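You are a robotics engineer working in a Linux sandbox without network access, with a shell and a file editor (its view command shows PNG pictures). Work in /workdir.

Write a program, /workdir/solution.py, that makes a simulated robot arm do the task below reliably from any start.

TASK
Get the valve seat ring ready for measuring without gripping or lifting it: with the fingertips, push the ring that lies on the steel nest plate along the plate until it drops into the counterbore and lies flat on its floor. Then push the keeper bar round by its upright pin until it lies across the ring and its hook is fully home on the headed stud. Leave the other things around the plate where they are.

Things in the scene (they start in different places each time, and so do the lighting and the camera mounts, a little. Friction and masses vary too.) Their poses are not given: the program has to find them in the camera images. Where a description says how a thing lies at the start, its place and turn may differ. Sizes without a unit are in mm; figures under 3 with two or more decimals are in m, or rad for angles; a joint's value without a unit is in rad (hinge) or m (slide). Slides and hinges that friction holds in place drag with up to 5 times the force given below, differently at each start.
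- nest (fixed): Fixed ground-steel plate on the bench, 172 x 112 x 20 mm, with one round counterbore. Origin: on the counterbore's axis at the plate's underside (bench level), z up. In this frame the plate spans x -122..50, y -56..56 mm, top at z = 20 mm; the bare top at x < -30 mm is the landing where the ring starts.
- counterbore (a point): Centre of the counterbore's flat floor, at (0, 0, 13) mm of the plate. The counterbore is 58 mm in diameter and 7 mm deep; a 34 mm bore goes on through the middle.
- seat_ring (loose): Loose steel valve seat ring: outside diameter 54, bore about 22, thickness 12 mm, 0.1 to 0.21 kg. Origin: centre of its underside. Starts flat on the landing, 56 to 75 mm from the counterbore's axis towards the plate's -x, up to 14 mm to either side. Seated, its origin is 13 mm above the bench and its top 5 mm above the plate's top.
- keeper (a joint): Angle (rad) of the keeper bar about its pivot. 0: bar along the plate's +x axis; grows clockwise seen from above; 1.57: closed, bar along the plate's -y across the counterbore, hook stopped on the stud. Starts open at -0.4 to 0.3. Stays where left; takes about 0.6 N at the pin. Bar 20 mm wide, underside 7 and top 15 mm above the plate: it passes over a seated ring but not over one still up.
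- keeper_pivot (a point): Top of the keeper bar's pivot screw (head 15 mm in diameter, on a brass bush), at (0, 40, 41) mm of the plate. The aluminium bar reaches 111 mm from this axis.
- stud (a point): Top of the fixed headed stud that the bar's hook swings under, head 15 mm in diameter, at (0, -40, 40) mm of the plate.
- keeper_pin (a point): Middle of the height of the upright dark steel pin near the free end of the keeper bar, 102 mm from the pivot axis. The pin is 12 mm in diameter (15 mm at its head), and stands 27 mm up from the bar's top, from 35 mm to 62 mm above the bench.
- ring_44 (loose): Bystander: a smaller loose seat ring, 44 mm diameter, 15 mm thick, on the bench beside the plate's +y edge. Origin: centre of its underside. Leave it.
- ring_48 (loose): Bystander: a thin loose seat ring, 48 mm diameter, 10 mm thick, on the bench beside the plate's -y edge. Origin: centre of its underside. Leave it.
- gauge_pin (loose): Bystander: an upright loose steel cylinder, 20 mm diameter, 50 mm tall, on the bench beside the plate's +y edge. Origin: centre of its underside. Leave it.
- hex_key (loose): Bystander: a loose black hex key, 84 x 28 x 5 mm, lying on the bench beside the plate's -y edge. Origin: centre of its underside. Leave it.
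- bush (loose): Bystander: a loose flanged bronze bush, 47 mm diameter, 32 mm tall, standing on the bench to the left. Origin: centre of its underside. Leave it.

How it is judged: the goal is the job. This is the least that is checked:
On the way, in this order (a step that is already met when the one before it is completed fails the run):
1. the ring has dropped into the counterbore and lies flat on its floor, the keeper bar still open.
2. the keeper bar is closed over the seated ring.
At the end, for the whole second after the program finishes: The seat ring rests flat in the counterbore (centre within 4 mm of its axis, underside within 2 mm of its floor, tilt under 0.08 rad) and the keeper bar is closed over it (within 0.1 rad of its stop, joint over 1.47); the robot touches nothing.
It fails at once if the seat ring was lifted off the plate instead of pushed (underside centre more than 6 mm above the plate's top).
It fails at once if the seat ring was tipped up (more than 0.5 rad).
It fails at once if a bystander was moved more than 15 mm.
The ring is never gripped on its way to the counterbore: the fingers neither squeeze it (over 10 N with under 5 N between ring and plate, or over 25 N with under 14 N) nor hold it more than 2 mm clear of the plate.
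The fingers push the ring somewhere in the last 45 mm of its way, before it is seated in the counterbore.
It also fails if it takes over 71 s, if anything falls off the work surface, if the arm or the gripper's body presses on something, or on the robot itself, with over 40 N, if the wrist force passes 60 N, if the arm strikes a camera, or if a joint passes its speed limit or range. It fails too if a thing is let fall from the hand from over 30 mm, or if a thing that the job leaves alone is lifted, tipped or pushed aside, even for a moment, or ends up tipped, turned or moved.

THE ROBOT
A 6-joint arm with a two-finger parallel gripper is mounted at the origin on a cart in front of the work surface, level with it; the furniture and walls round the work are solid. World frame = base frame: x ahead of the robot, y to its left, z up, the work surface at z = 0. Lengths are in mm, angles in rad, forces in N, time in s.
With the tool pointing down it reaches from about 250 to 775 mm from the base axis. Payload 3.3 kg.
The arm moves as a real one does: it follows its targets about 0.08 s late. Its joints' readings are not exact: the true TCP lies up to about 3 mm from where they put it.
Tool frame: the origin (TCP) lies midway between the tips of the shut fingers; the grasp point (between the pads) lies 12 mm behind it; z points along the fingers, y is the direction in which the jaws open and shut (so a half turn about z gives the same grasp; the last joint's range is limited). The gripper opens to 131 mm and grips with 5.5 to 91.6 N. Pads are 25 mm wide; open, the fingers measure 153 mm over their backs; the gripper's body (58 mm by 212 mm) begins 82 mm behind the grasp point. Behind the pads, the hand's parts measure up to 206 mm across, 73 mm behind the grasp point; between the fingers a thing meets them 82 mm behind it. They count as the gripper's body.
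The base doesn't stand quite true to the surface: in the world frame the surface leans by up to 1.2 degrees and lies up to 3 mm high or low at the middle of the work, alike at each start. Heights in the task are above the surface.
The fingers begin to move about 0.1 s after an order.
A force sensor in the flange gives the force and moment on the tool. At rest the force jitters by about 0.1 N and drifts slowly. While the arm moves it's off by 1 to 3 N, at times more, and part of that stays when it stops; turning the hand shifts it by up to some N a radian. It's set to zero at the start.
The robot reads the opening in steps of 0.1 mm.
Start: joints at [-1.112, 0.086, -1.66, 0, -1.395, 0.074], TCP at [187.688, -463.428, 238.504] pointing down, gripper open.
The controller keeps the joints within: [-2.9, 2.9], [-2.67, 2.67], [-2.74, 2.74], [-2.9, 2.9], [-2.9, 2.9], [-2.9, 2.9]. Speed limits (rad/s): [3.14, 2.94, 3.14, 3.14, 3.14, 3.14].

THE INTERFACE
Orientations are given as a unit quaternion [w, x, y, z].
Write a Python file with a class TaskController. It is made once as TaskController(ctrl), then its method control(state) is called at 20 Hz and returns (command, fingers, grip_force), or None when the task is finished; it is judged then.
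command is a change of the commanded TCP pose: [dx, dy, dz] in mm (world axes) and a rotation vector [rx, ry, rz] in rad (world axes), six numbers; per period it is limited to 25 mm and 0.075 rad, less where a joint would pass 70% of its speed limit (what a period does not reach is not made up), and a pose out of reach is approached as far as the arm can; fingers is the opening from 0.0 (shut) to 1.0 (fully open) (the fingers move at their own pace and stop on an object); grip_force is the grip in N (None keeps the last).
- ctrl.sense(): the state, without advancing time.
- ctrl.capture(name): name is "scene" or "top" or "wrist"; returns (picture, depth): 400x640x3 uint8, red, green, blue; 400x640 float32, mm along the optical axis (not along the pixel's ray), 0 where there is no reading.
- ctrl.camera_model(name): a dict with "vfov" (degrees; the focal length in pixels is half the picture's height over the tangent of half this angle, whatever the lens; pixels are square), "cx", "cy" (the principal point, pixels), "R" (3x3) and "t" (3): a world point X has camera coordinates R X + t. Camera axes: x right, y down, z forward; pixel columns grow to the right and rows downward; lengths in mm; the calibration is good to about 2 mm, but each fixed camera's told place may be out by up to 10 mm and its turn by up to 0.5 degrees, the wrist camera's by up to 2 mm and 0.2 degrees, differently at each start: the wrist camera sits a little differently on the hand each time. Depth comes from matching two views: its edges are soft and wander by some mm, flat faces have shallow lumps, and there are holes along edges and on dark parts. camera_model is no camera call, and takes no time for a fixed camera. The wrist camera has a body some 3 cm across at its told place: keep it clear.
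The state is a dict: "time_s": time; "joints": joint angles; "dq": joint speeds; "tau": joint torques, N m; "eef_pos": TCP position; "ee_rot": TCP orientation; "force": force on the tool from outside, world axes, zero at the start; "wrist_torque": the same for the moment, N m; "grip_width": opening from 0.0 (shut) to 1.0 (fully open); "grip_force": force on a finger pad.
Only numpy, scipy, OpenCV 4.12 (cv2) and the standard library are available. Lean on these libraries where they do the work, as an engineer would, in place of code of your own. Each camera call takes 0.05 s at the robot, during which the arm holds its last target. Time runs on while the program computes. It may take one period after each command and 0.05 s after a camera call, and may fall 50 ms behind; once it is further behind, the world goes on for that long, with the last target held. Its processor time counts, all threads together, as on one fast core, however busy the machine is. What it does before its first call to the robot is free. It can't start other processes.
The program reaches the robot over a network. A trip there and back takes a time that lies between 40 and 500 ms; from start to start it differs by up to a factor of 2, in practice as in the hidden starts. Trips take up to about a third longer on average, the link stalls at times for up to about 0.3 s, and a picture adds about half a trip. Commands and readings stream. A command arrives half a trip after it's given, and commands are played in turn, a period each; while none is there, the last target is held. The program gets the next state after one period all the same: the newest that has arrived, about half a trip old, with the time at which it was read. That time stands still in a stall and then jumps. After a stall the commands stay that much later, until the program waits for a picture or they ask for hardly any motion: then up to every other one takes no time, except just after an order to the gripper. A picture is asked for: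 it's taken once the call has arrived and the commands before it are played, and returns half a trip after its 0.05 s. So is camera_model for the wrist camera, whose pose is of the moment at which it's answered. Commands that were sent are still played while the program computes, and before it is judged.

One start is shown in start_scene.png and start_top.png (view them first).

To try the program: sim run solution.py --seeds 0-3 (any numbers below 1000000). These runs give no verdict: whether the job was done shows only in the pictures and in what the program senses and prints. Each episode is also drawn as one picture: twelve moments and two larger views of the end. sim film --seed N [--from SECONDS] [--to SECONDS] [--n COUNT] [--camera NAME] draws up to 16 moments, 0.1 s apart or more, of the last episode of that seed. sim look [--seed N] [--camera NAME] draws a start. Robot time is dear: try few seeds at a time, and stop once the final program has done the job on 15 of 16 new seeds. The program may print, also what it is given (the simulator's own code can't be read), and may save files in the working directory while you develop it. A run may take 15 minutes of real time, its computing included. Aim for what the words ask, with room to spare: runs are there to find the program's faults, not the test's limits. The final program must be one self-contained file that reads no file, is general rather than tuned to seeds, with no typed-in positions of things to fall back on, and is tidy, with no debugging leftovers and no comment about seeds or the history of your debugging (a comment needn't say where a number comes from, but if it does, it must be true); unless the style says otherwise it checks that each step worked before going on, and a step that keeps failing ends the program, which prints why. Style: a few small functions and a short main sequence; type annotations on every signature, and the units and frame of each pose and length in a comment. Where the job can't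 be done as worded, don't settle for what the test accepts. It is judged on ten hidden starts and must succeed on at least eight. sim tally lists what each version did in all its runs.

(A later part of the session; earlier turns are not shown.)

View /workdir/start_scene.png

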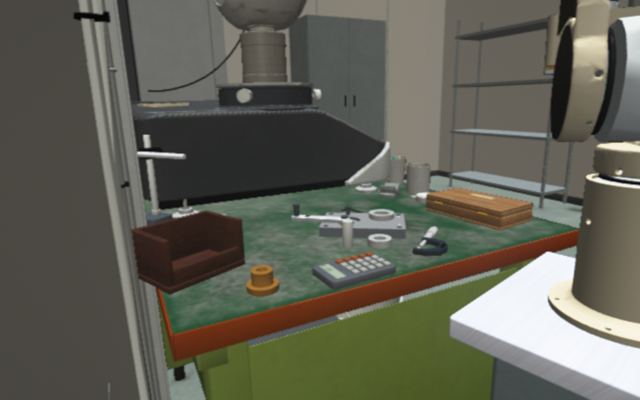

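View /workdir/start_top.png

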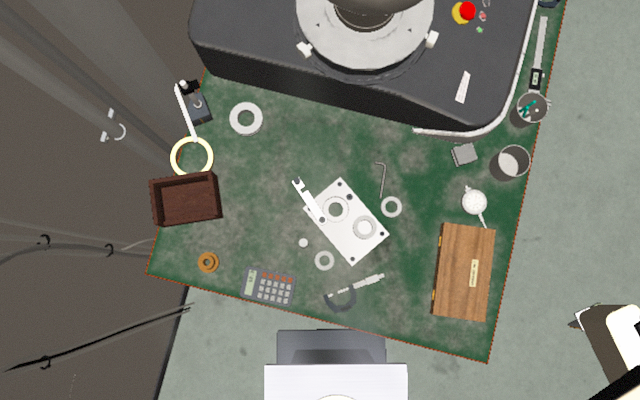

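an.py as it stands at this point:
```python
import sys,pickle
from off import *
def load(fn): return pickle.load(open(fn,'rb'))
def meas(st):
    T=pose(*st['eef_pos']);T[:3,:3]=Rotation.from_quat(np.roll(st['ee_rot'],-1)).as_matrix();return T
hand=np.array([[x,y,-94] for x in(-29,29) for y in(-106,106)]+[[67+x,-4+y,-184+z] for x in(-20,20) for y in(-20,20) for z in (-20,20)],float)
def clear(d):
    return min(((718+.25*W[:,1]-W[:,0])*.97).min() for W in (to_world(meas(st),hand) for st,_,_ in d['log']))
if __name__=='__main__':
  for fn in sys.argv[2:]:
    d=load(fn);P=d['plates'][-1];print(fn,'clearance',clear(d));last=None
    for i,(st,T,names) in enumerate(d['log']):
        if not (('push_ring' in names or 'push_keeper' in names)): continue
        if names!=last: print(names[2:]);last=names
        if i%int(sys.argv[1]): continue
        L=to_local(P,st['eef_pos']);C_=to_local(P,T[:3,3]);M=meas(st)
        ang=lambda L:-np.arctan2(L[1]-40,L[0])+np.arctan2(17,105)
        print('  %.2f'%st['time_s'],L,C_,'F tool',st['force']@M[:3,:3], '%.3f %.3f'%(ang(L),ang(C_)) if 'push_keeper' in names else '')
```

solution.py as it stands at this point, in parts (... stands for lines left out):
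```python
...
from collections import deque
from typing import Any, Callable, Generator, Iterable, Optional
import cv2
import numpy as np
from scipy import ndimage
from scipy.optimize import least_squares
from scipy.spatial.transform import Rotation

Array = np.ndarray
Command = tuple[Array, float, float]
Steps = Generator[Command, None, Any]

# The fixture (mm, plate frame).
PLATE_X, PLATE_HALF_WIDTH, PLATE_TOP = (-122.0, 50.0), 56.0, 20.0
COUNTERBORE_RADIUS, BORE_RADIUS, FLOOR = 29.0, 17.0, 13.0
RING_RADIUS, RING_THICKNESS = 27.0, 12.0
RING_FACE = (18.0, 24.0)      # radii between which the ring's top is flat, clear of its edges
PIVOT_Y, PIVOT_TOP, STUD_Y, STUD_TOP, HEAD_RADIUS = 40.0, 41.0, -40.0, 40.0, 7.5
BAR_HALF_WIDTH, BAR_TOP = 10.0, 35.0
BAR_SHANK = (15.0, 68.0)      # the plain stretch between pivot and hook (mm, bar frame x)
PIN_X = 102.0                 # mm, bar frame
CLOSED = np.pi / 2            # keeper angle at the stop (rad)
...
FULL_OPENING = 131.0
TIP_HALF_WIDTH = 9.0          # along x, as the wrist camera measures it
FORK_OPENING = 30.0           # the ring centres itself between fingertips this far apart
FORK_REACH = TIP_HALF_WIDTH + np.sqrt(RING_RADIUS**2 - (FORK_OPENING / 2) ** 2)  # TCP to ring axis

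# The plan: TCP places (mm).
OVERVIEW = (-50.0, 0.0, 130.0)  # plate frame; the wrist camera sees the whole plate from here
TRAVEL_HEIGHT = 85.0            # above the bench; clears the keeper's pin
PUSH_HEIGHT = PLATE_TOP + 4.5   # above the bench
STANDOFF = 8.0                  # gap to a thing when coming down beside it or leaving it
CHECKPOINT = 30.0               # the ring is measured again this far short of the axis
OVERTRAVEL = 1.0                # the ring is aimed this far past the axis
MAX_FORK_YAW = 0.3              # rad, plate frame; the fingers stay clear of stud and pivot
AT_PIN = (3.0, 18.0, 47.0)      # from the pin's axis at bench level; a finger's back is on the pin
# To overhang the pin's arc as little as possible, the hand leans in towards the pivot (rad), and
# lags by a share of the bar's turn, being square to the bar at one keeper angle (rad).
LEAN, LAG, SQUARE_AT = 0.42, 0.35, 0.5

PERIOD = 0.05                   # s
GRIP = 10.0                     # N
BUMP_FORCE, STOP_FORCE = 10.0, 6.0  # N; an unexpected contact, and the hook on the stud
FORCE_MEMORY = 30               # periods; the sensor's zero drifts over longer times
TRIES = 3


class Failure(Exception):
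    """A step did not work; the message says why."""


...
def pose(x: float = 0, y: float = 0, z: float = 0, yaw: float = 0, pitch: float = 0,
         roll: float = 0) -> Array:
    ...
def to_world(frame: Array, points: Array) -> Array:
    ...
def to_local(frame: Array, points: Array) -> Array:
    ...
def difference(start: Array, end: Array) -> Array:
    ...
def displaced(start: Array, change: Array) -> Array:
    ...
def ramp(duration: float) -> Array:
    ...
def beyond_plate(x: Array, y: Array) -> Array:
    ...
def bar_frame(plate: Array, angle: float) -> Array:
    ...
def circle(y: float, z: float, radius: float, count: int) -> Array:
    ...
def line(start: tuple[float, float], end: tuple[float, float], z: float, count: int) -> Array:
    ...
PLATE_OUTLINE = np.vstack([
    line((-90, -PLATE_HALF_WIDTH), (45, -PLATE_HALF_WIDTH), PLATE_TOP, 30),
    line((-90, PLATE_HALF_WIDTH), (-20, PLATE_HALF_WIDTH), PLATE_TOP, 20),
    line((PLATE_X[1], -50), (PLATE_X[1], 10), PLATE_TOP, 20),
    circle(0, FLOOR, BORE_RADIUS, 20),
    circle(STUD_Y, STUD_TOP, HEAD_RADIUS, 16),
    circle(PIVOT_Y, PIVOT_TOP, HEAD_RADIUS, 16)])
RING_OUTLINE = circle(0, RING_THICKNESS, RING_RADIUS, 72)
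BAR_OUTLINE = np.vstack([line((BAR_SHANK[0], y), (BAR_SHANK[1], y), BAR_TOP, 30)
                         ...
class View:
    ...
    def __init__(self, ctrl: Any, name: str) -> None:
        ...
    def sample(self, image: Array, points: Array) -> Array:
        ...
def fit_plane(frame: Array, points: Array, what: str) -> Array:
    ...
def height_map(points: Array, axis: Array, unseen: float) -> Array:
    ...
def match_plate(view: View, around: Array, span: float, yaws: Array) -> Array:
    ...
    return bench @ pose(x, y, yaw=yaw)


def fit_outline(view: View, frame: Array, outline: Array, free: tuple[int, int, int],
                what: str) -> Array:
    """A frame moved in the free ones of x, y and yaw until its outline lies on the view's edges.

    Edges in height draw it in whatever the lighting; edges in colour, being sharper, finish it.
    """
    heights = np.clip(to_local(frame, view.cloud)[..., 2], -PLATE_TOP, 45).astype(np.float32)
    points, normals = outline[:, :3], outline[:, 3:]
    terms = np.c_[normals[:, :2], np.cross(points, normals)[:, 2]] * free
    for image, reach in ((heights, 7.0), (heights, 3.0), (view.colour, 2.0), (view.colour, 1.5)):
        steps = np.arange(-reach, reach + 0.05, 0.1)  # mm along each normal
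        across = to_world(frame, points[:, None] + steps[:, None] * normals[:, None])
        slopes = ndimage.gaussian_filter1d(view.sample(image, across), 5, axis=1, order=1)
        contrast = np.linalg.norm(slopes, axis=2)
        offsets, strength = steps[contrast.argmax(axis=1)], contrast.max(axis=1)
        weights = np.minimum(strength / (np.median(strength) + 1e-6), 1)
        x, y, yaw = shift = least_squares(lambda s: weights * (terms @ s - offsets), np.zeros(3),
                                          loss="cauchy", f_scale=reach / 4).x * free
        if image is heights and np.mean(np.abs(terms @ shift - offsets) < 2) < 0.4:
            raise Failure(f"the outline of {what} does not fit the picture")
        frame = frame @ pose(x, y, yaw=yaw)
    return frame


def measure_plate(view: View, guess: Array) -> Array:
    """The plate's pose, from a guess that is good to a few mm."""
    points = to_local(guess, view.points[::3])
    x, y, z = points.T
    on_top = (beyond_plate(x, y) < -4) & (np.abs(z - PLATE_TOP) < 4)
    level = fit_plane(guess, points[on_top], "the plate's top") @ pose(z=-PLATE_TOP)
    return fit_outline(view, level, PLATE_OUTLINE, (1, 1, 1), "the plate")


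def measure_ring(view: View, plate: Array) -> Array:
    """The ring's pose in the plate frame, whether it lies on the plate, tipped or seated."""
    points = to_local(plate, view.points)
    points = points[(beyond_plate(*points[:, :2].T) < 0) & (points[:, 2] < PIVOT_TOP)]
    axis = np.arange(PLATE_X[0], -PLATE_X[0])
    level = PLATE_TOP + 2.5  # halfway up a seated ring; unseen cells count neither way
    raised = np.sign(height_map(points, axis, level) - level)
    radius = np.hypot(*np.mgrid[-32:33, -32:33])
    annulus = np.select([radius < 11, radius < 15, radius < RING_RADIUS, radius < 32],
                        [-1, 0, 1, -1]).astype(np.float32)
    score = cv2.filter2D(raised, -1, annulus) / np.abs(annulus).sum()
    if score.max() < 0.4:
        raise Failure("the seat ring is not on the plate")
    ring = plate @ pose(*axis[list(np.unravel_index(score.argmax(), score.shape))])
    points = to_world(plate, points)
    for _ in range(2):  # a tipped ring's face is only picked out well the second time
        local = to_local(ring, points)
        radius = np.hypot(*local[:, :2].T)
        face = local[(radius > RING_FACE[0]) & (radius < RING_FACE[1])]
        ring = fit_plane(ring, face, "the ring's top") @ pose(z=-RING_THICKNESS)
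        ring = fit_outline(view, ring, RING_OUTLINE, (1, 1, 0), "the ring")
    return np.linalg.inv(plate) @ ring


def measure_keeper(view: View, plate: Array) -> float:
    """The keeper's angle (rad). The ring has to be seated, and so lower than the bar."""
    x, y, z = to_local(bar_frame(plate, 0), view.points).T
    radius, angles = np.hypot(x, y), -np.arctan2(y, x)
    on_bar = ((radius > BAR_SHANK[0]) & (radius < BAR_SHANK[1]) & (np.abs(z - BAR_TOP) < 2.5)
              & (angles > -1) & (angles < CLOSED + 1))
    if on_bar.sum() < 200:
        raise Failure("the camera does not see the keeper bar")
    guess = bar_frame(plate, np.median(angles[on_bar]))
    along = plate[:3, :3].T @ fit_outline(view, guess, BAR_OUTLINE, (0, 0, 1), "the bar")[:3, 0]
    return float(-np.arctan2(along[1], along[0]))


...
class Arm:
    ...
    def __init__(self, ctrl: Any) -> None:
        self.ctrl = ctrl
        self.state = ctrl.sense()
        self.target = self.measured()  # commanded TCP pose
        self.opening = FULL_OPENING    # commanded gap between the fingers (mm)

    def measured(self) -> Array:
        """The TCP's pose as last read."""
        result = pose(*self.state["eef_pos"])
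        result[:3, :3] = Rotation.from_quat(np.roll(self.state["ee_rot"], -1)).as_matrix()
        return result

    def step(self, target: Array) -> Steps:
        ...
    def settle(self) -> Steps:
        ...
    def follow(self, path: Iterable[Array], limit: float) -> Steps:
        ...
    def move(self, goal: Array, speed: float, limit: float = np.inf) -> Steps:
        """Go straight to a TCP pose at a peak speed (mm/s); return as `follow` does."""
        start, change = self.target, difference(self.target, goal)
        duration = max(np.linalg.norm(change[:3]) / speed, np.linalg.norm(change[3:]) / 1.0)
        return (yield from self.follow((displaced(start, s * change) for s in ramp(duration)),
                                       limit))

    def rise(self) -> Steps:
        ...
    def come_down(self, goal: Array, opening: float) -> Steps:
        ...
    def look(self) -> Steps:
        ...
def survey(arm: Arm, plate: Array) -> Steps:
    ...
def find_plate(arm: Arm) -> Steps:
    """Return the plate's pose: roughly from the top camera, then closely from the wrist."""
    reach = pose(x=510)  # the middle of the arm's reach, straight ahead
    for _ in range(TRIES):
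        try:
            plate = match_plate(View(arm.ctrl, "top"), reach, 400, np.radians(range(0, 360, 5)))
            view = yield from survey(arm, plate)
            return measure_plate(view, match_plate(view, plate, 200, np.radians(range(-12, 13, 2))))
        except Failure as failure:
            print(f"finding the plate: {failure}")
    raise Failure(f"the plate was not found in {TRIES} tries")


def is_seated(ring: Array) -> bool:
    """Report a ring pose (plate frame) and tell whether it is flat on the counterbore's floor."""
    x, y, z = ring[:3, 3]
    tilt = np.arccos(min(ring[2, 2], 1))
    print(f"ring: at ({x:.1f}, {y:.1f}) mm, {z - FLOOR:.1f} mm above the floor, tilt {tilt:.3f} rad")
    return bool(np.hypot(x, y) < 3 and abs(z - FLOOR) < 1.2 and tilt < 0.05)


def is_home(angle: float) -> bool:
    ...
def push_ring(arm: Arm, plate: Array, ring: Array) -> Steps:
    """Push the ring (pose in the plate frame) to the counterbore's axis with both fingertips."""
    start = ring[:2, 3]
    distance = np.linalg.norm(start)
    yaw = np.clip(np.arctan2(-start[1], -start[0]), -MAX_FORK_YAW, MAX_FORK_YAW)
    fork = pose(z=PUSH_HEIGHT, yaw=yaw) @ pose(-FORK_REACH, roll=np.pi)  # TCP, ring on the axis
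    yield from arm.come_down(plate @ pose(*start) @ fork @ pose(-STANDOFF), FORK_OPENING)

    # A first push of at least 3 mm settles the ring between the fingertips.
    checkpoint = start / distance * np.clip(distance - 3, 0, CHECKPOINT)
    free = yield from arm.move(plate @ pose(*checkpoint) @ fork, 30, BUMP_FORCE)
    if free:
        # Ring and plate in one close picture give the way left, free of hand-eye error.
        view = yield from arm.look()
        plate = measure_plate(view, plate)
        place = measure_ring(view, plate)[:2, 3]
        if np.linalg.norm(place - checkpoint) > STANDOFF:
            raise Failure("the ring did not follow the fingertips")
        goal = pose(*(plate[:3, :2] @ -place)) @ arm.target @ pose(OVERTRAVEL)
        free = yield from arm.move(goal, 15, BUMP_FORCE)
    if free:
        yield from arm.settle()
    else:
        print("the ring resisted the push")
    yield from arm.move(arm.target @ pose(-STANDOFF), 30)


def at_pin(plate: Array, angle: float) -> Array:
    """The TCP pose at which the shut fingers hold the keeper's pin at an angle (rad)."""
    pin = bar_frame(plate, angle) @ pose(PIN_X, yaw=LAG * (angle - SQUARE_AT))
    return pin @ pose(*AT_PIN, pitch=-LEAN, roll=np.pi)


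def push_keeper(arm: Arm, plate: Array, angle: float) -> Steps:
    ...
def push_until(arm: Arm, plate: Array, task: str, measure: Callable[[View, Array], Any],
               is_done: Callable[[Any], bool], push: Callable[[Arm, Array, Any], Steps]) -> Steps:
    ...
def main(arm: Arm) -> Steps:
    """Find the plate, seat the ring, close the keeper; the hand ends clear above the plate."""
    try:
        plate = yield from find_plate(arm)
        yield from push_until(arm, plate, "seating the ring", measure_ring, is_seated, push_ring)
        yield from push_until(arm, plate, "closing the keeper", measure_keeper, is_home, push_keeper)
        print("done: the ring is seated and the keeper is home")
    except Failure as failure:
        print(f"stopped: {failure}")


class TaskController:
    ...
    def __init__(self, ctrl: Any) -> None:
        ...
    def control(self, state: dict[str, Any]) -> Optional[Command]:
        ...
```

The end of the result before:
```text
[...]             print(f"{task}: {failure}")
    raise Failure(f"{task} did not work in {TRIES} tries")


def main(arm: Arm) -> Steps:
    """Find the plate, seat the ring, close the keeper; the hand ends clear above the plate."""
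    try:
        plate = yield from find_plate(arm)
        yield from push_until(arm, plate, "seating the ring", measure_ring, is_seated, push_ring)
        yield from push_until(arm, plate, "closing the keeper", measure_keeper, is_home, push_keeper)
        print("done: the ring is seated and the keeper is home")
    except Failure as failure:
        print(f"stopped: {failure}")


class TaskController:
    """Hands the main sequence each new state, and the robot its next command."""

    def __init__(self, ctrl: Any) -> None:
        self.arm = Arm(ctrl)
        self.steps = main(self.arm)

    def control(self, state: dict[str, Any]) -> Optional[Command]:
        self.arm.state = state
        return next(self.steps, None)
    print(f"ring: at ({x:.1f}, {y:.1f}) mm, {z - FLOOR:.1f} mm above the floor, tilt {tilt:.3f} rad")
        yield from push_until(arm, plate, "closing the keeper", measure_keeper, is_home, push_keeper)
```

```bash
cd /workdir; python3 - <<'E'
s=open('solution.py').read()
a=s.index("    ring = plate @ pose(*axis[list(");b=s.index("def measure_keeper")
s=s[:a]+'''    centre = pose(*axis[list(np.unravel_index(score.argmax(), score.shape))])
    points = to_local(centre, points)
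    radius = np.hypot(*points[:, :2].T)
    face = points[(radius > RING_FACE[0]) & (radius < RING_FACE[1])]
    ring = fit_plane(plate @ centre, face, "the ring's top") @ pose(z=-RING_THICKNESS)
    return np.linalg.inv(plate) @ fit_outline(view, ring, RING_OUTLINE, (1, 1, 0), "the ring")


'''+s[b:]
open('solution.py','w').write(s)
E
cat > an6.py <<'E'
from an import *
import solution
src=open('solution.py').read()
def variant(stages):
    g={};exec(src.replace("((heights, 7.0), (heights, 3.0), (view.colour, 2.0), (view.colour, 1.5))",stages),g);return g
V=[variant(x) for x in ["((heights,7.),(heights,3.))","((heights,7.),(heights,3.),(view.colour,1.2))","((heights, 7.0), (heights, 3.0), (view.colour, 2.0), (view.colour, 1.5))"]]
for fn in sorted(glob.glob('log_*.pkl')):
    d=load(fn);P=d['plates'][0];print(fn)
    for w in d['views'][1:]:
        v=View(C(w),'');row=[]
        for g in V:
            p=g['measure_plate'](v,P);row+=[g['measure_ring'](v,p)[:2,3]]
            try: row+=['%.3f'%g['measure_keeper'](v,p),'|']
            except Exception as e: row+=['  -  ','|']
        print('  ',*row)
d=load('log_217263263.pkl');ims=[]
for w in d['views'][2:5]:
    v=View(C(w),'');P=measure_plate(v,d['plates'][0]);r=P@measure_ring(v,P)
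    x,y=np.mgrid[40:-40:-.125,40:-40:-.125];im=v.sample(v.colour,to_world(r,np.dstack([x,y,0*x+12])))[...,::-1].astype(np.uint8).copy()
    for a in np.linspace(0,6.28,24): cv2.circle(im,(int(320+216*np.cos(a)),int(320+216*np.sin(a))),2,(0,0,255),-1)
    ims.append(im)
cv2.imwrite('a.png',np.hstack(ims))
E
python3 an6.py
```

View /workdir/a.png

```text
log_216928732.pkl
   [-76.63   3.19] -0.252 | [-77.49   3.08] -0.273 | [-78.14   2.91] -0.290 |
   [-33.38   2.57] -0.266 | [-33.54   2.56] -0.281 | [-33.58   2.57] -0.283 |
   [-1.57  0.3 ] -0.275 | [-1.49  0.11] -0.282 | [-1.42  0.01] -0.289 |
   [-1.73  0.05] 1.577 | [-1.56 -0.12] 1.578 | [-1.52 -0.03] 1.578 |
log_216929953.pkl
   [-78.23 -14.43] -0.349 | [-78.65 -14.64] -0.362 | [-78.84 -14.71] -0.369 |
   [-33.36  -5.84] -0.338 | [-33.43  -5.91] -0.357 | [-33.42  -5.91] -0.364 |
   [-0.09  0.2 ] -0.348 | [-0.02  0.38] -0.359 | [0.11 0.52] -0.368 |
   [-0.17 -0.19] 1.565 | [-0.03  0.19] 1.573 | [0.02 0.52] 1.578 |
log_217116768.pkl
   [-73.71  -6.59] 0.220 | [-74.36  -6.5 ] 0.212 | [-74.88  -6.45] 0.206 |
   [-73.94  -6.55] 0.210 | [-74.53  -6.44] 0.207 | [-74.81  -6.34] 0.206 |
   [-27.68  -2.39] 0.221 | [-28.06  -2.15] 0.210 | [-28.08  -2.1 ] 0.206 |
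   [-0.71 -0.54] 0.216 | [-0.64 -0.41] 0.209 | [-0.49 -0.11] 0.204 |
   [-0.71 -0.26] 0.215 | [-0.67 -0.22] 0.208 | [0.43 0.89] 0.204 |
   [-0.85 -0.69] 1.574 | [-0.8  -0.71] 1.573 | [0.97 0.43] 1.573 |
log_217117804.pkl
   [-58.45  -9.59] 0.084 | [-58.86  -9.39] 0.078 | [-58.95  -9.24] 0.073 |
   [-58.2   -8.88] 0.088 | [-58.67  -9.11] 0.079 | [-58.81  -9.22] 0.073 |
   [-28.79  -3.77] 0.095 | [-29.28  -3.82] 0.075 | [-29.33  -3.81] 0.069 |
   [-0.57 -1.22] 0.091 | [-0.7  -0.82] 0.082 | [-0.69 -0.45] 0.072 |
   [-1.01 -1.29] 0.085 | [-0.79 -0.82] 0.077 | [-0.73 -0.52] 0.072 |
   [-1.43 -1.56] 1.572 | [-0.88 -1.13] 1.572 | [-0.69 -0.66] 1.576 |
log_217118178.pkl
   [-73.37  14.93] -0.305 | [-73.66  14.7 ] -0.321 | [-73.74  14.64] -0.326 |
   [-72.72  14.53] -0.310 | [-73.3   14.59] -0.323 | [-73.66  14.62] -0.327 |
   [-29.79   5.1 ] -0.305 | [-30.21   5.19] -0.323 | [-30.21   5.19] -0.325 |
   [-0.82 -0.  ] -0.305 | [-0.95 -0.25] -0.322 | [-0.99 -0.45] -0.328 |
   [-1.1  -0.59] -0.308 | [-1.02 -0.57] -0.320 | [-0.95 -0.4 ] -0.327 |
   [-1.77 -0.32] 1.580 | [-1.3  -0.49] 1.569 | [-0.98 -0.61] 1.566 |
log_217123223.pkl
   [-76.35   3.96] -0.142 | [-76.89   3.63] -0.148 | [-77.38   3.03] -0.155 |
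   [-76.69   3.24] -0.142 | [-77.06   3.34] -0.152 | [-77.48   3.04] -0.158 |
   [-28.46   2.01] -0.138 | [-28.64   1.88] -0.151 | [-28.63   1.89] -0.153 |
   [-0.99 -0.05] -0.147 | [-0.71 -0.09] -0.153 | [-0.32 -0.06] -0.156 |
   [-0.85 -0.46] -0.146 | [-0.49 -0.25] -0.151 | [-0.22 -0.13] -0.154 |
   [-0.95 -0.17] 1.577 | [-0.65 -0.28] 1.570 | [0.96 0.19] 1.568 |
log_217263263.pkl
   [-74.19  -2.8 ] 0.035 | [-74.85  -2.58] 0.032 | [-75.04  -2.24] 0.030 |
   [-74.65  -2.77] 0.025 | [-74.88  -2.63] 0.028 | [-74.94  -2.24] 0.030 |
   [-30.08   0.06] 0.042 | [-30.31   0.08] 0.031 | [-30.29   0.12] 0.031 |
   [-1.76 -0.43] 0.050 | [-1.55 -0.33] 0.033 | [-1.5   0.01] 0.024 |
   [-1.91 -0.21] 0.048 | [-1.63 -0.25] 0.036 | [-2.98  0.73] 0.029 |
   [-2.08 -0.22] 1.486 | [-1.72 -0.07] 1.494 | [-2.99 -0.27] 1.494 |
   [-1.85 -0.34] 1.569 | [-1.93 -0.16] 1.581 | [-3.02 -0.17] 1.583 |
log_217289395.pkl
   [-55.75   3.42] -0.293 | [-56.38   3.52] -0.302 | [-56.5    3.71] -0.307 |
   [-55.8    3.38] -0.296 | [-56.26   3.59] -0.305 | [-56.41   3.74] -0.308 |
   [-29.45   2.05] -0.293 | [-29.77   1.93] -0.304 | [-29.77   1.93] -0.305 |
   [-10.31   2.74] -0.303 | [-9.88  2.73] -0.309 | [-9.38  2.25] -0.310 |
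   [-0.65 -0.17] -0.279 | [-0.52  0.  ] -0.300 | [-0.49  0.13] -0.307 |
   [-1.13  0.63] -0.302 | [-0.76  0.56] -0.307 | [-0.43  0.23] -0.308 |
   [-0.44  0.6 ] -0.300 | [-0.43  0.42] -0.307 | [-0.31  0.3 ] -0.310 |
   [-0.68  0.23] 1.491 | [-0.54  0.2 ] 1.495 | [-0.38  0.23] 1.494 |
   [-0.95  0.22] 1.577 | [-0.5   0.17] 1.573 | [-0.3  0.2] 1.573 |
```

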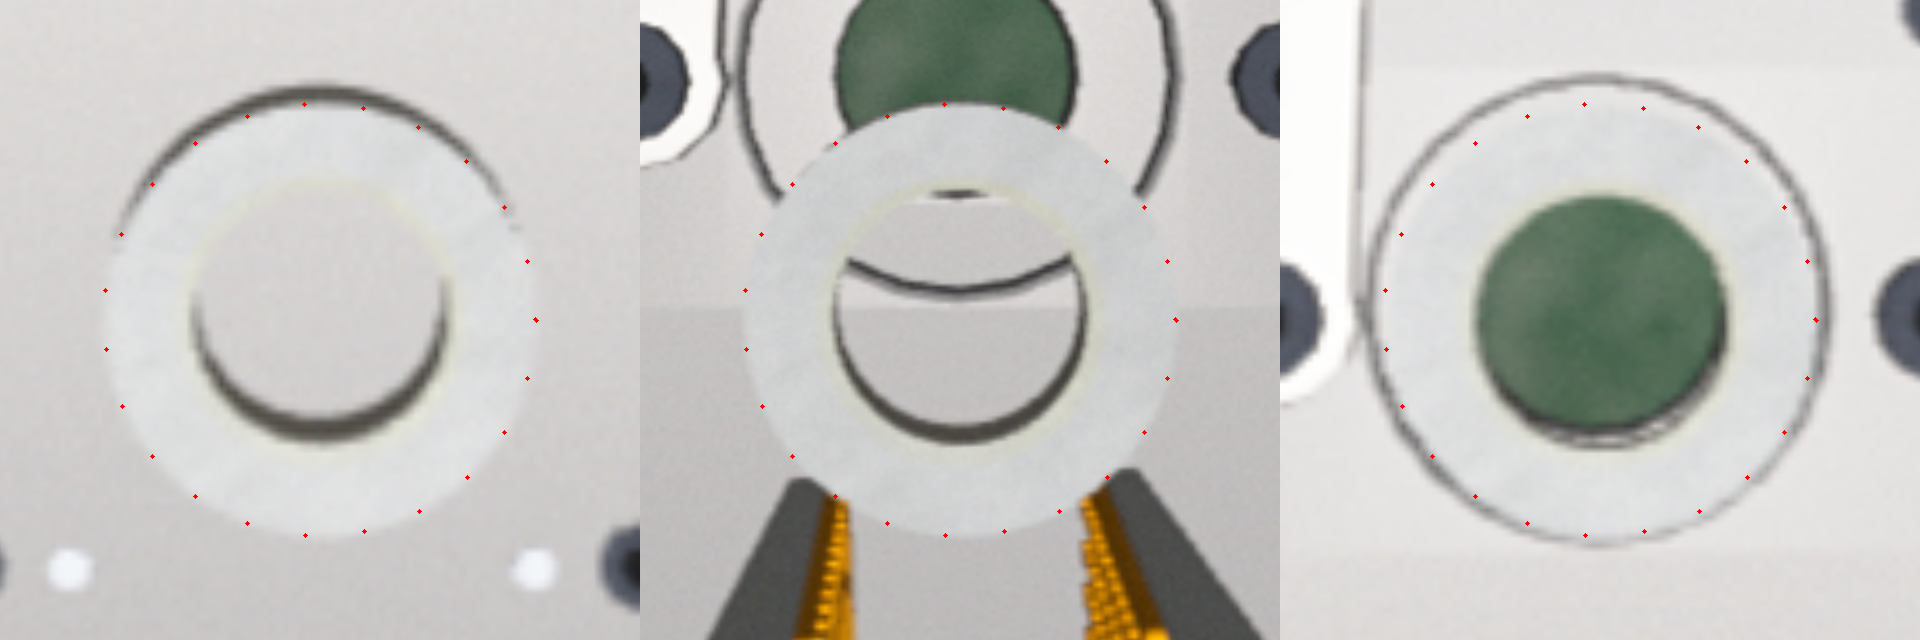

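```bash
cd /workdir; python3 - <<'E'
s=open('solution.py').read()
def rep(a,b):
    global s
    assert s.count(a)==1,a
    s=s.replace(a,b)
rep("(view.colour, 2.0), (view.colour, 1.5))","(view.colour, 1.2))")
rep("""    Edges in height draw it in whatever the lighting; edges in colour, being sharper, finish it.
""","""    Edges in height draw it in whatever the lighting. Edges in colour, being sharper, finish it,
    with a reach (mm) too short to jump to a stronger edge nearby.
""")
rep("STANDOFF = 8.0 ","STANDOFF = 10.0")
rep("np.hypot(x, y) < 3 and","np.hypot(x, y) < 3.5 and")
rep('''f"ring: at ({x:.1f}, {y:.1f}) mm, {z - FLOOR:.1f} mm above the floor, tilt {tilt:.3f} rad"''','''f"ring: at ({x:.1f}, {y:.1f}) mm, {z - FLOOR:.1f} mm off the floor, tilt {tilt:.3f} rad"''')
rep('"closing the keeper"','"closing the bar"')
rep("the shut fingers hold the keeper's pin at an angle (rad).","the shut fingers touch the pin at a keeper angle (rad).")
rep("""        self.target = self.measured()  # commanded TCP pose
        self.opening = FULL_OPENING    # commanded gap between the fingers (mm)

    def measured(self) -> Array:
        \"\"\"The TCP's pose as last read.\"\"\"
        result = pose(*self.state["eef_pos"])
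        result[:3, :3] = Rotation.from_quat(np.roll(self.state["ee_rot"], -1)).as_matrix()
        return result
""","""        self.opening = FULL_OPENING                 # commanded gap between the fingers (mm)
        self.target = pose(*self.state["eef_pos"])  # commanded TCP pose
        self.target[:3, :3] = Rotation.from_quat(np.roll(self.state["ee_rot"], -1)).as_matrix()
""")
rep("""PERIOD = 0.05                   # s
GRIP = 10.0                     # N
BUMP_FORCE, STOP_FORCE = 10.0, 6.0  # N; an unexpected contact, and the hook on the stud
""","""PERIOD = 0.05                   # s
GRIP = 10.0                     # N
BUMP_FORCE = 10.0               # N; an unexpected contact
STOP_FORCE = 6.0                # N; the hook on the stud
""")
rep("Command = tuple[Array, float, float]","Command = tuple[Array, float, float]  # TCP change (mm, rad, world axes), opening (0..1), grip (N)")
rep("np.linalg.norm(change[3:]) / 1.0)","np.linalg.norm(change[3:]) / TURN_SPEED)")
rep("GRIP = 10.0 ","TURN_SPEED = 1.0                # rad/s\nGRIP = 10.0 ")
rep("""        duration = max(np.linalg.norm(change[:3]) / speed, np.linalg.norm(change[3:]) / TURN_SPEED)
        return (yield from self.follow((displaced(start, s * change) for s in ramp(duration)),
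                                       limit))""","""        duration = max(np.linalg.norm(change[:3]) / speed, np.linalg.norm(change[3:]) / TURN_SPEED)
        path = (displaced(start, share * change) for share in ramp(duration))
        return (yield from self.follow(path, limit))""")
open('solution.py','w').write(s)
E
awk 'length>100' solution.py; sim run solution.py --seeds 100-107
```

```text
seed 100: ran (36.03 s, 0.62 s of it while the program computed)
  peaks (forces smoothed over 0.04 s; joint_speed as a share of its limit): {'wrist_N': 10.86, 'joint_speed': 0.43}
  printed:
    ring: at (-56.2, 2.7) mm, 6.8 mm off the floor, tilt 0.003 rad
    ring: at (0.2, 0.0) mm, -0.1 mm off the floor, tilt 0.004 rad
    keeper: at -0.117 rad
    keeper: at 1.564 rad
    done: the ring is seated and the keeper is home
seed 101: ran (38.98 s, 0.71 s of it while the program computed)
  peaks (forces smoothed over 0.04 s; joint_speed as a share of its limit): {'wrist_N': 14.01, 'joint_speed': 0.39}
  printed:
    ring: at (-70.3, 1.6) mm, 6.7 mm off the floor, tilt 0.006 rad
    ring: at (-0.8, 0.7) mm, -0.1 mm off the floor, tilt 0.008 rad
    keeper: at 0.280 rad
    keeper: at 1.577 rad
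    done: the ring is seated and the keeper is home
seed 102: ran (37.78 s, 0.72 s of it while the program computed)
  peaks (forces smoothed over 0.04 s; joint_speed as a share of its limit): {'wrist_N': 11.18, 'joint_speed': 0.41}
  printed:
    ring: at (-62.1, -1.0) mm, 6.9 mm off the floor, tilt 0.008 rad
    ring: at (0.7, -0.0) mm, -0.2 mm off the floor, tilt 0.003 rad
    keeper: at -0.037 rad
    keeper: at 1.572 rad
    done: the ring is seated and the keeper is home
seed 103: ran (38.85 s, 0.7 s of it while the program computed)
  peaks (forces smoothed over 0.04 s; joint_speed as a share of its limit): {'wrist_N': 13.37, 'joint_speed': 0.32}
  printed:
    ring: at (-58.2, -10.9) mm, 6.8 mm off the floor, tilt 0.008 rad
    ring: at (-0.9, -0.4) mm, -0.2 mm off the floor, tilt 0.010 rad
    keeper: at -0.374 rad
    keeper: at 1.572 rad
    done: the ring is seated and the keeper is home
seed 104: ran (37.53 s, 0.65 s of it while the program computed)
  peaks (forces smoothed over 0.04 s; joint_speed as a share of its limit): {'wrist_N': 10.25, 'joint_speed': 0.45}
  printed:
    ring: at (-67.7, 7.1) mm, 6.9 mm off the floor, tilt 0.000 rad
    ring: at (-1.6, 0.2) mm, -0.1 mm off the floor, tilt 0.008 rad
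    keeper: at 0.099 rad
    keeper: at 1.575 rad
    done: the ring is seated and the keeper is home
seed 105: ran (41.29 s, 0.63 s of it while the program computed)
  peaks (forces smoothed over 0.04 s; joint_speed as a share of its limit): {'wrist_N': 13.6, 'joint_speed': 0.41}
  printed:
    ring: at (-67.4, -8.0) mm, 6.8 mm off the floor, tilt 0.005 rad
    ring: at (0.5, 0.5) mm, -0.1 mm off the floor, tilt 0.001 rad
    keeper: at -0.132 rad
    keeper: at 1.566 rad
    done: the ring is seated and the keeper is home
seed 106: ran (39.29 s, 0.27 s of it while the program computed)
  peaks (forces smoothed over 0.04 s; joint_speed as a share of its limit): {'wrist_N': 14.05, 'joint_speed': 0.32}
  printed:
    ring: at (-76.8, 12.5) mm, 6.8 mm off the floor, tilt 0.004 rad
    ring: at (-2.2, 0.3) mm, -0.1 mm off the floor, tilt 0.003 rad
    keeper: at -0.121 rad
    keeper: at 1.574 rad
    done: the ring is seated and the keeper is home
seed 107: ran (39.43 s, 0.64 s of it while the program computed)
  peaks (forces smoothed over 0.04 s; joint_speed as a share of its limit): {'wrist_N': 14.55, 'joint_speed': 0.36}
  printed:
    ring: at (-62.8, 7.2) mm, 6.8 mm off the floor, tilt 0.004 rad
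    ring: at (-1.0, -0.5) mm, -0.2 mm off the floor, tilt 0.004 rad
    keeper: at -0.187 rad
    keeper: at 1.567 rad
    done: the ring is seated and the keeper is home
seed 100 drawn, picture: /workdir/pics/film_29_100.png
seed 101 drawn, picture: /workdir/pics/film_29_101.png
seed 102 drawn, picture: /workdir/pics/film_29_102.png
seed 103 drawn, picture: /workdir/pics/film_29_103.png
seed 104 drawn, picture: /workdir/pics/film_29_104.png
seed 105 drawn, picture: /workdir/pics/film_29_105.png
seed 106 drawn, picture: /workdir/pics/film_29_106.png
seed 107 drawn, picture: /workdir/pics/film_29_107.png
8 run
```

```bash
cd /workdir; sim run solution.py --seeds 108-115 | grep -v drawn; python3 - <<'E'
import cv2,numpy as np,glob
ims=[cv2.imread(glob.glob(f'pics/film_*_{s}.png')[0]) for s in range(100,116)]
t=[im[675:1000,90:510] for im in ims]
cv2.imwrite('a.png',np.vstack([np.hstack(t[i:i+4]) for i in range(0,16,4)]))
E
```

View /workdir/a.png

```text
seed 108: ran (38.57 s, 0.67 s of it while the program computed)
  peaks (forces smoothed over 0.04 s; joint_speed as a share of its limit): {'wrist_N': 12.32, 'joint_speed': 0.44}
  printed:
    ring: at (-78.5, 11.7) mm, 7.0 mm off the floor, tilt 0.003 rad
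    ring: at (-0.6, -0.6) mm, -0.1 mm off the floor, tilt 0.003 rad
    keeper: at -0.019 rad
    keeper: at 1.570 rad
    done: the ring is seated and the keeper is home
seed 109: ran (38.33 s, 0.68 s of it while the program computed)
  peaks (forces smoothed over 0.04 s; joint_speed as a share of its limit): {'wrist_N': 10.92, 'joint_speed': 0.43}
  printed:
    ring: at (-63.7, -8.2) mm, 7.0 mm off the floor, tilt 0.005 rad
    ring: at (-2.0, 1.3) mm, -0.1 mm off the floor, tilt 0.002 rad
    keeper: at 0.089 rad
    keeper: at 1.571 rad
    done: the ring is seated and the keeper is home
seed 110: ran (40.28 s, 0.83 s of it while the program computed)
  peaks (forces smoothed over 0.04 s; joint_speed as a share of its limit): {'wrist_N': 23.84, 'joint_speed': 0.18}
  printed:
    ring: at (-78.9, -5.6) mm, 6.9 mm off the floor, tilt 0.003 rad
    the ring resisted the push
    ring: at (-10.5, -0.7) mm, 5.2 mm off the floor, tilt 0.269 rad
    the ring resisted the push
    ring: at (-10.5, -0.0) mm, 5.3 mm off the floor, tilt 0.267 rad
    the ring resisted the push
    ring: at (-10.6, 0.2) mm, 5.4 mm off the floor, tilt 0.274 rad
    stopped: seating the ring did not work in 3 tries
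seed 111: ran (38.62 s, 0.72 s of it while the program computed)
  peaks (forces smoothed over 0.04 s; joint_speed as a share of its limit): {'wrist_N': 14.98, 'joint_speed': 0.4}
  printed:
    ring: at (-60.2, -10.8) mm, 6.9 mm off the floor, tilt 0.004 rad
    ring: at (-0.2, -0.3) mm, -0.1 mm off the floor, tilt 0.006 rad
    keeper: at -0.238 rad
    keeper: at 1.569 rad
    done: the ring is seated and the keeper is home
seed 112: ran (40.38 s, 0.7 s of it while the program computed)
  peaks (forces smoothed over 0.04 s; joint_speed as a share of its limit): {'wrist_N': 14.87, 'joint_speed': 0.35}
  printed:
    ring: at (-78.1, 1.5) mm, 6.9 mm off the floor, tilt 0.004 rad
    ring: at (-1.0, 0.8) mm, 0.0 mm off the floor, tilt 0.009 rad
    keeper: at 0.111 rad
    keeper: at 1.579 rad
    done: the ring is seated and the keeper is home
seed 113: ran (38.29 s, 0.78 s of it while the program computed)
  peaks (forces smoothed over 0.04 s; joint_speed as a share of its limit): {'wrist_N': 15.06, 'joint_speed': 0.36}
  printed:
    ring: at (-65.7, 13.9) mm, 6.8 mm off the floor, tilt 0.004 rad
    the ring resisted the push
    ring: at (-2.0, -0.8) mm, 0.0 mm off the floor, tilt 0.004 rad
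    keeper: at -0.035 rad
    keeper: at 1.564 rad
    done: the ring is seated and the keeper is home
seed 114: ran (39.55 s, 0.77 s of it while the program computed)
  peaks (forces smoothed over 0.04 s; joint_speed as a share of its limit): {'wrist_N': 15.0, 'joint_speed': 0.34}
  printed:
    ring: at (-63.1, 3.9) mm, 6.9 mm off the floor, tilt 0.005 rad
    ring: at (-1.8, -0.0) mm, -0.0 mm off the floor, tilt 0.005 rad
    keeper: at -0.332 rad
    keeper: at 1.566 rad
    done: the ring is seated and the keeper is home
seed 115: ran (41.48 s, 0.74 s of it while the program computed)
  peaks (forces smoothed over 0.04 s; joint_speed as a share of its limit): {'wrist_N': 15.48, 'joint_speed': 0.39}
  printed:
    ring: at (-79.4, 2.7) mm, 6.9 mm off the floor, tilt 0.006 rad
    ring: at (0.0, 0.5) mm, -0.2 mm off the floor, tilt 0.007 rad
    keeper: at -0.370 rad
    keeper: at 1.572 rad
    done: the ring is seated and the keeper is home
8 run
```

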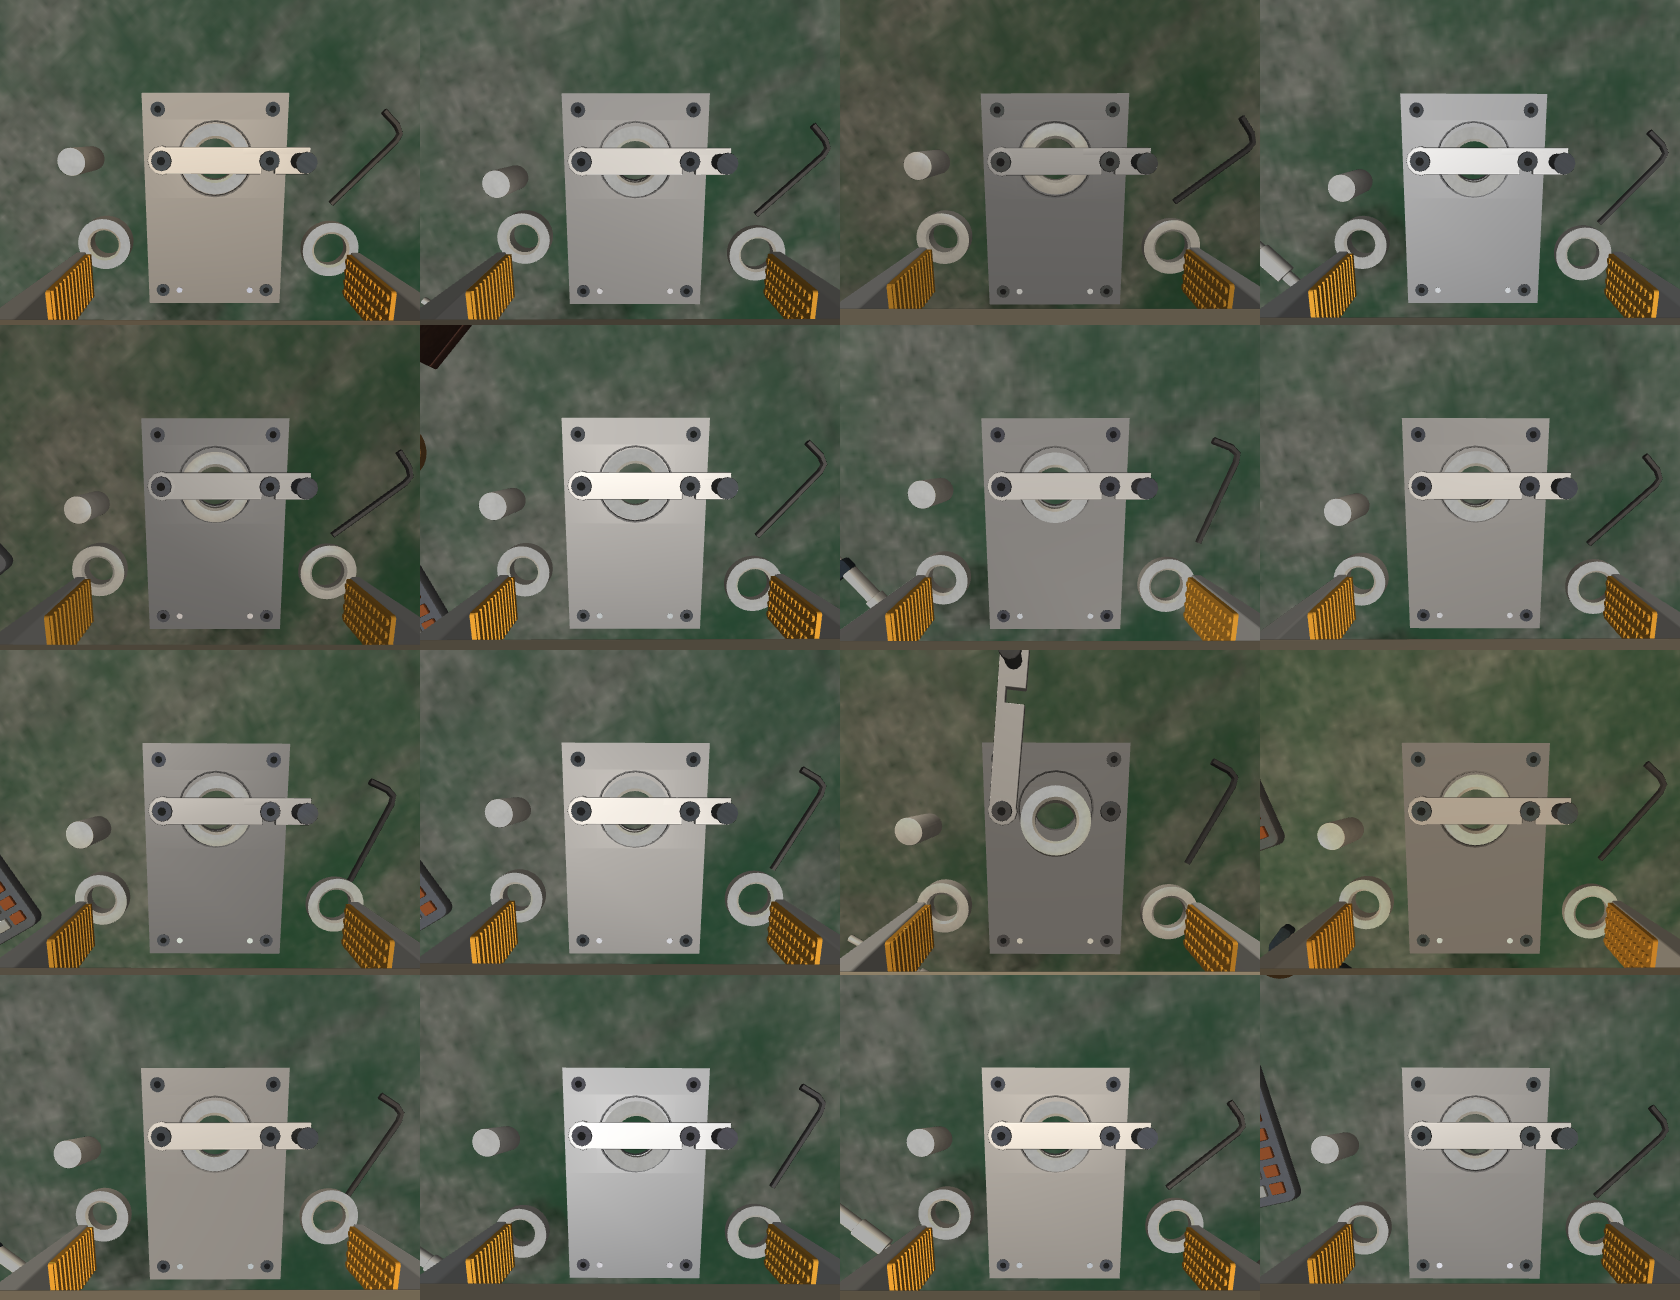

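```bash
cd /workdir; sim film --seed 110 --from 13 --to 32 --n 16 --camera wrist; sim film --seed 113 --from 14.5 --to 17.5 --n 16 --camera wrist; sim tally; mkdir -p dev; mv *.pkl an*.py v?.py base.py probe.py off.py cl.py dbg*.py sab.py tilt.* m_*.png a.png b.png c.png dev/; rm -rf __pycache__; ls
```

```text
picture: /workdir/pics/part_1_110.png
picture: /workdir/pics/part_2_113.png
version 1, probe.py: 6 runs, on seeds 0-5; peak wrist force 0 N, highest fall 0 mm, largest shift of a thing to be left alone 0 mm
version 2, probe.py: 4 runs, on seeds 0-3; peak wrist force 2 N, highest fall 0 mm, largest shift of a thing to be left alone 0 mm
version 3, dbg.py: 2 runs, on seeds 0-1; peak wrist force 15 N, highest fall 1 mm, largest shift of a thing to be left alone 0 mm
version 4, dbg.py: 4 runs, on seeds 2-5; peak wrist force 11 N, highest fall 1 mm, largest shift of a thing to be left alone 0 mm
version 5, sab.py: 2 runs, on seeds 6-7; peak wrist force 12 N, highest fall 0 mm, largest shift of a thing to be left alone 0 mm
version 6, tilt.py: 3 runs, on seeds 7-9; peak wrist force 6 N, highest fall 0 mm, largest shift of a thing to be left alone 0 mm
version 7, solution.py as it stands: 16 runs, on seeds 100-115; peak wrist force 24 N, highest fall 1 mm, largest shift of a thing to be left alone 0 mm
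dev
pics
solution.py
start_scene.png
start_top.png
```

View /workdir/pics/part_1_110.png

View /workdir/pics/part_2_113.png

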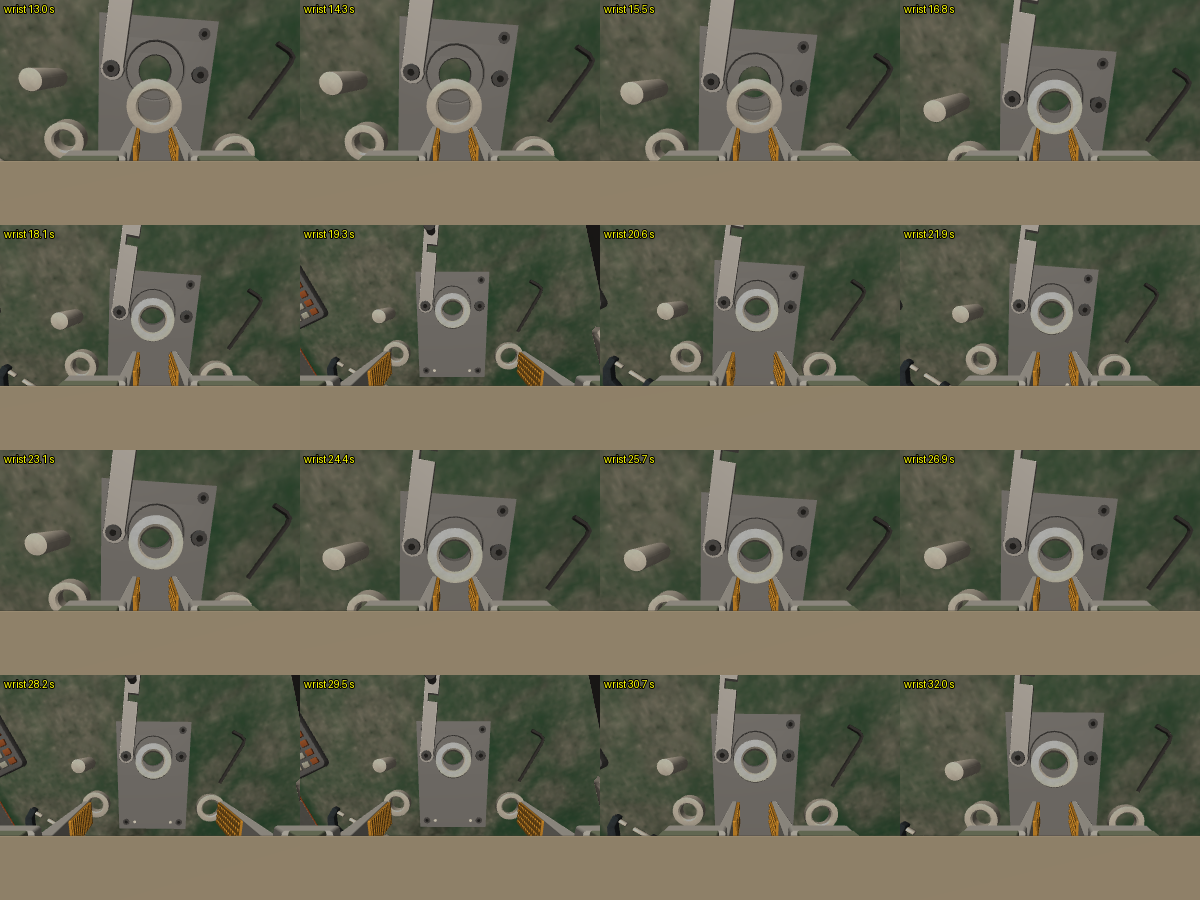

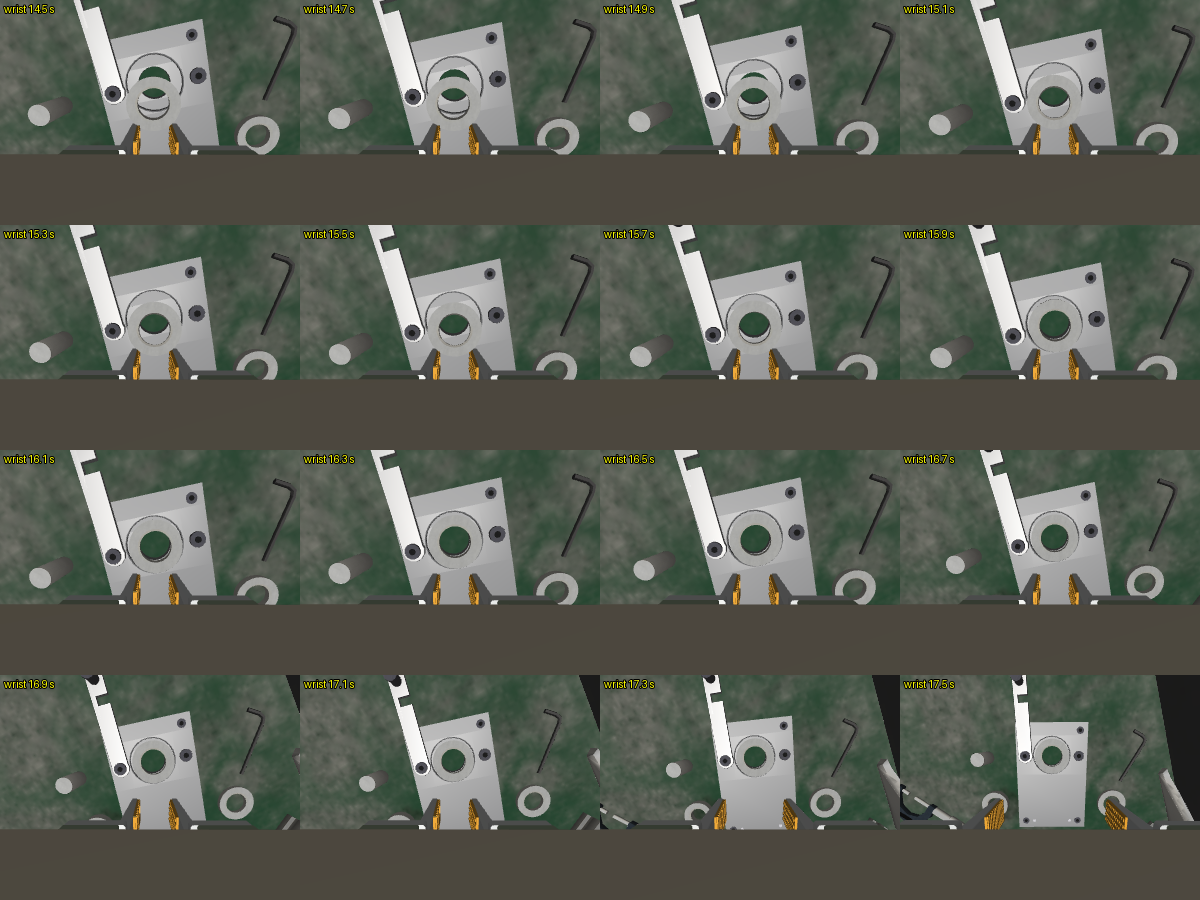

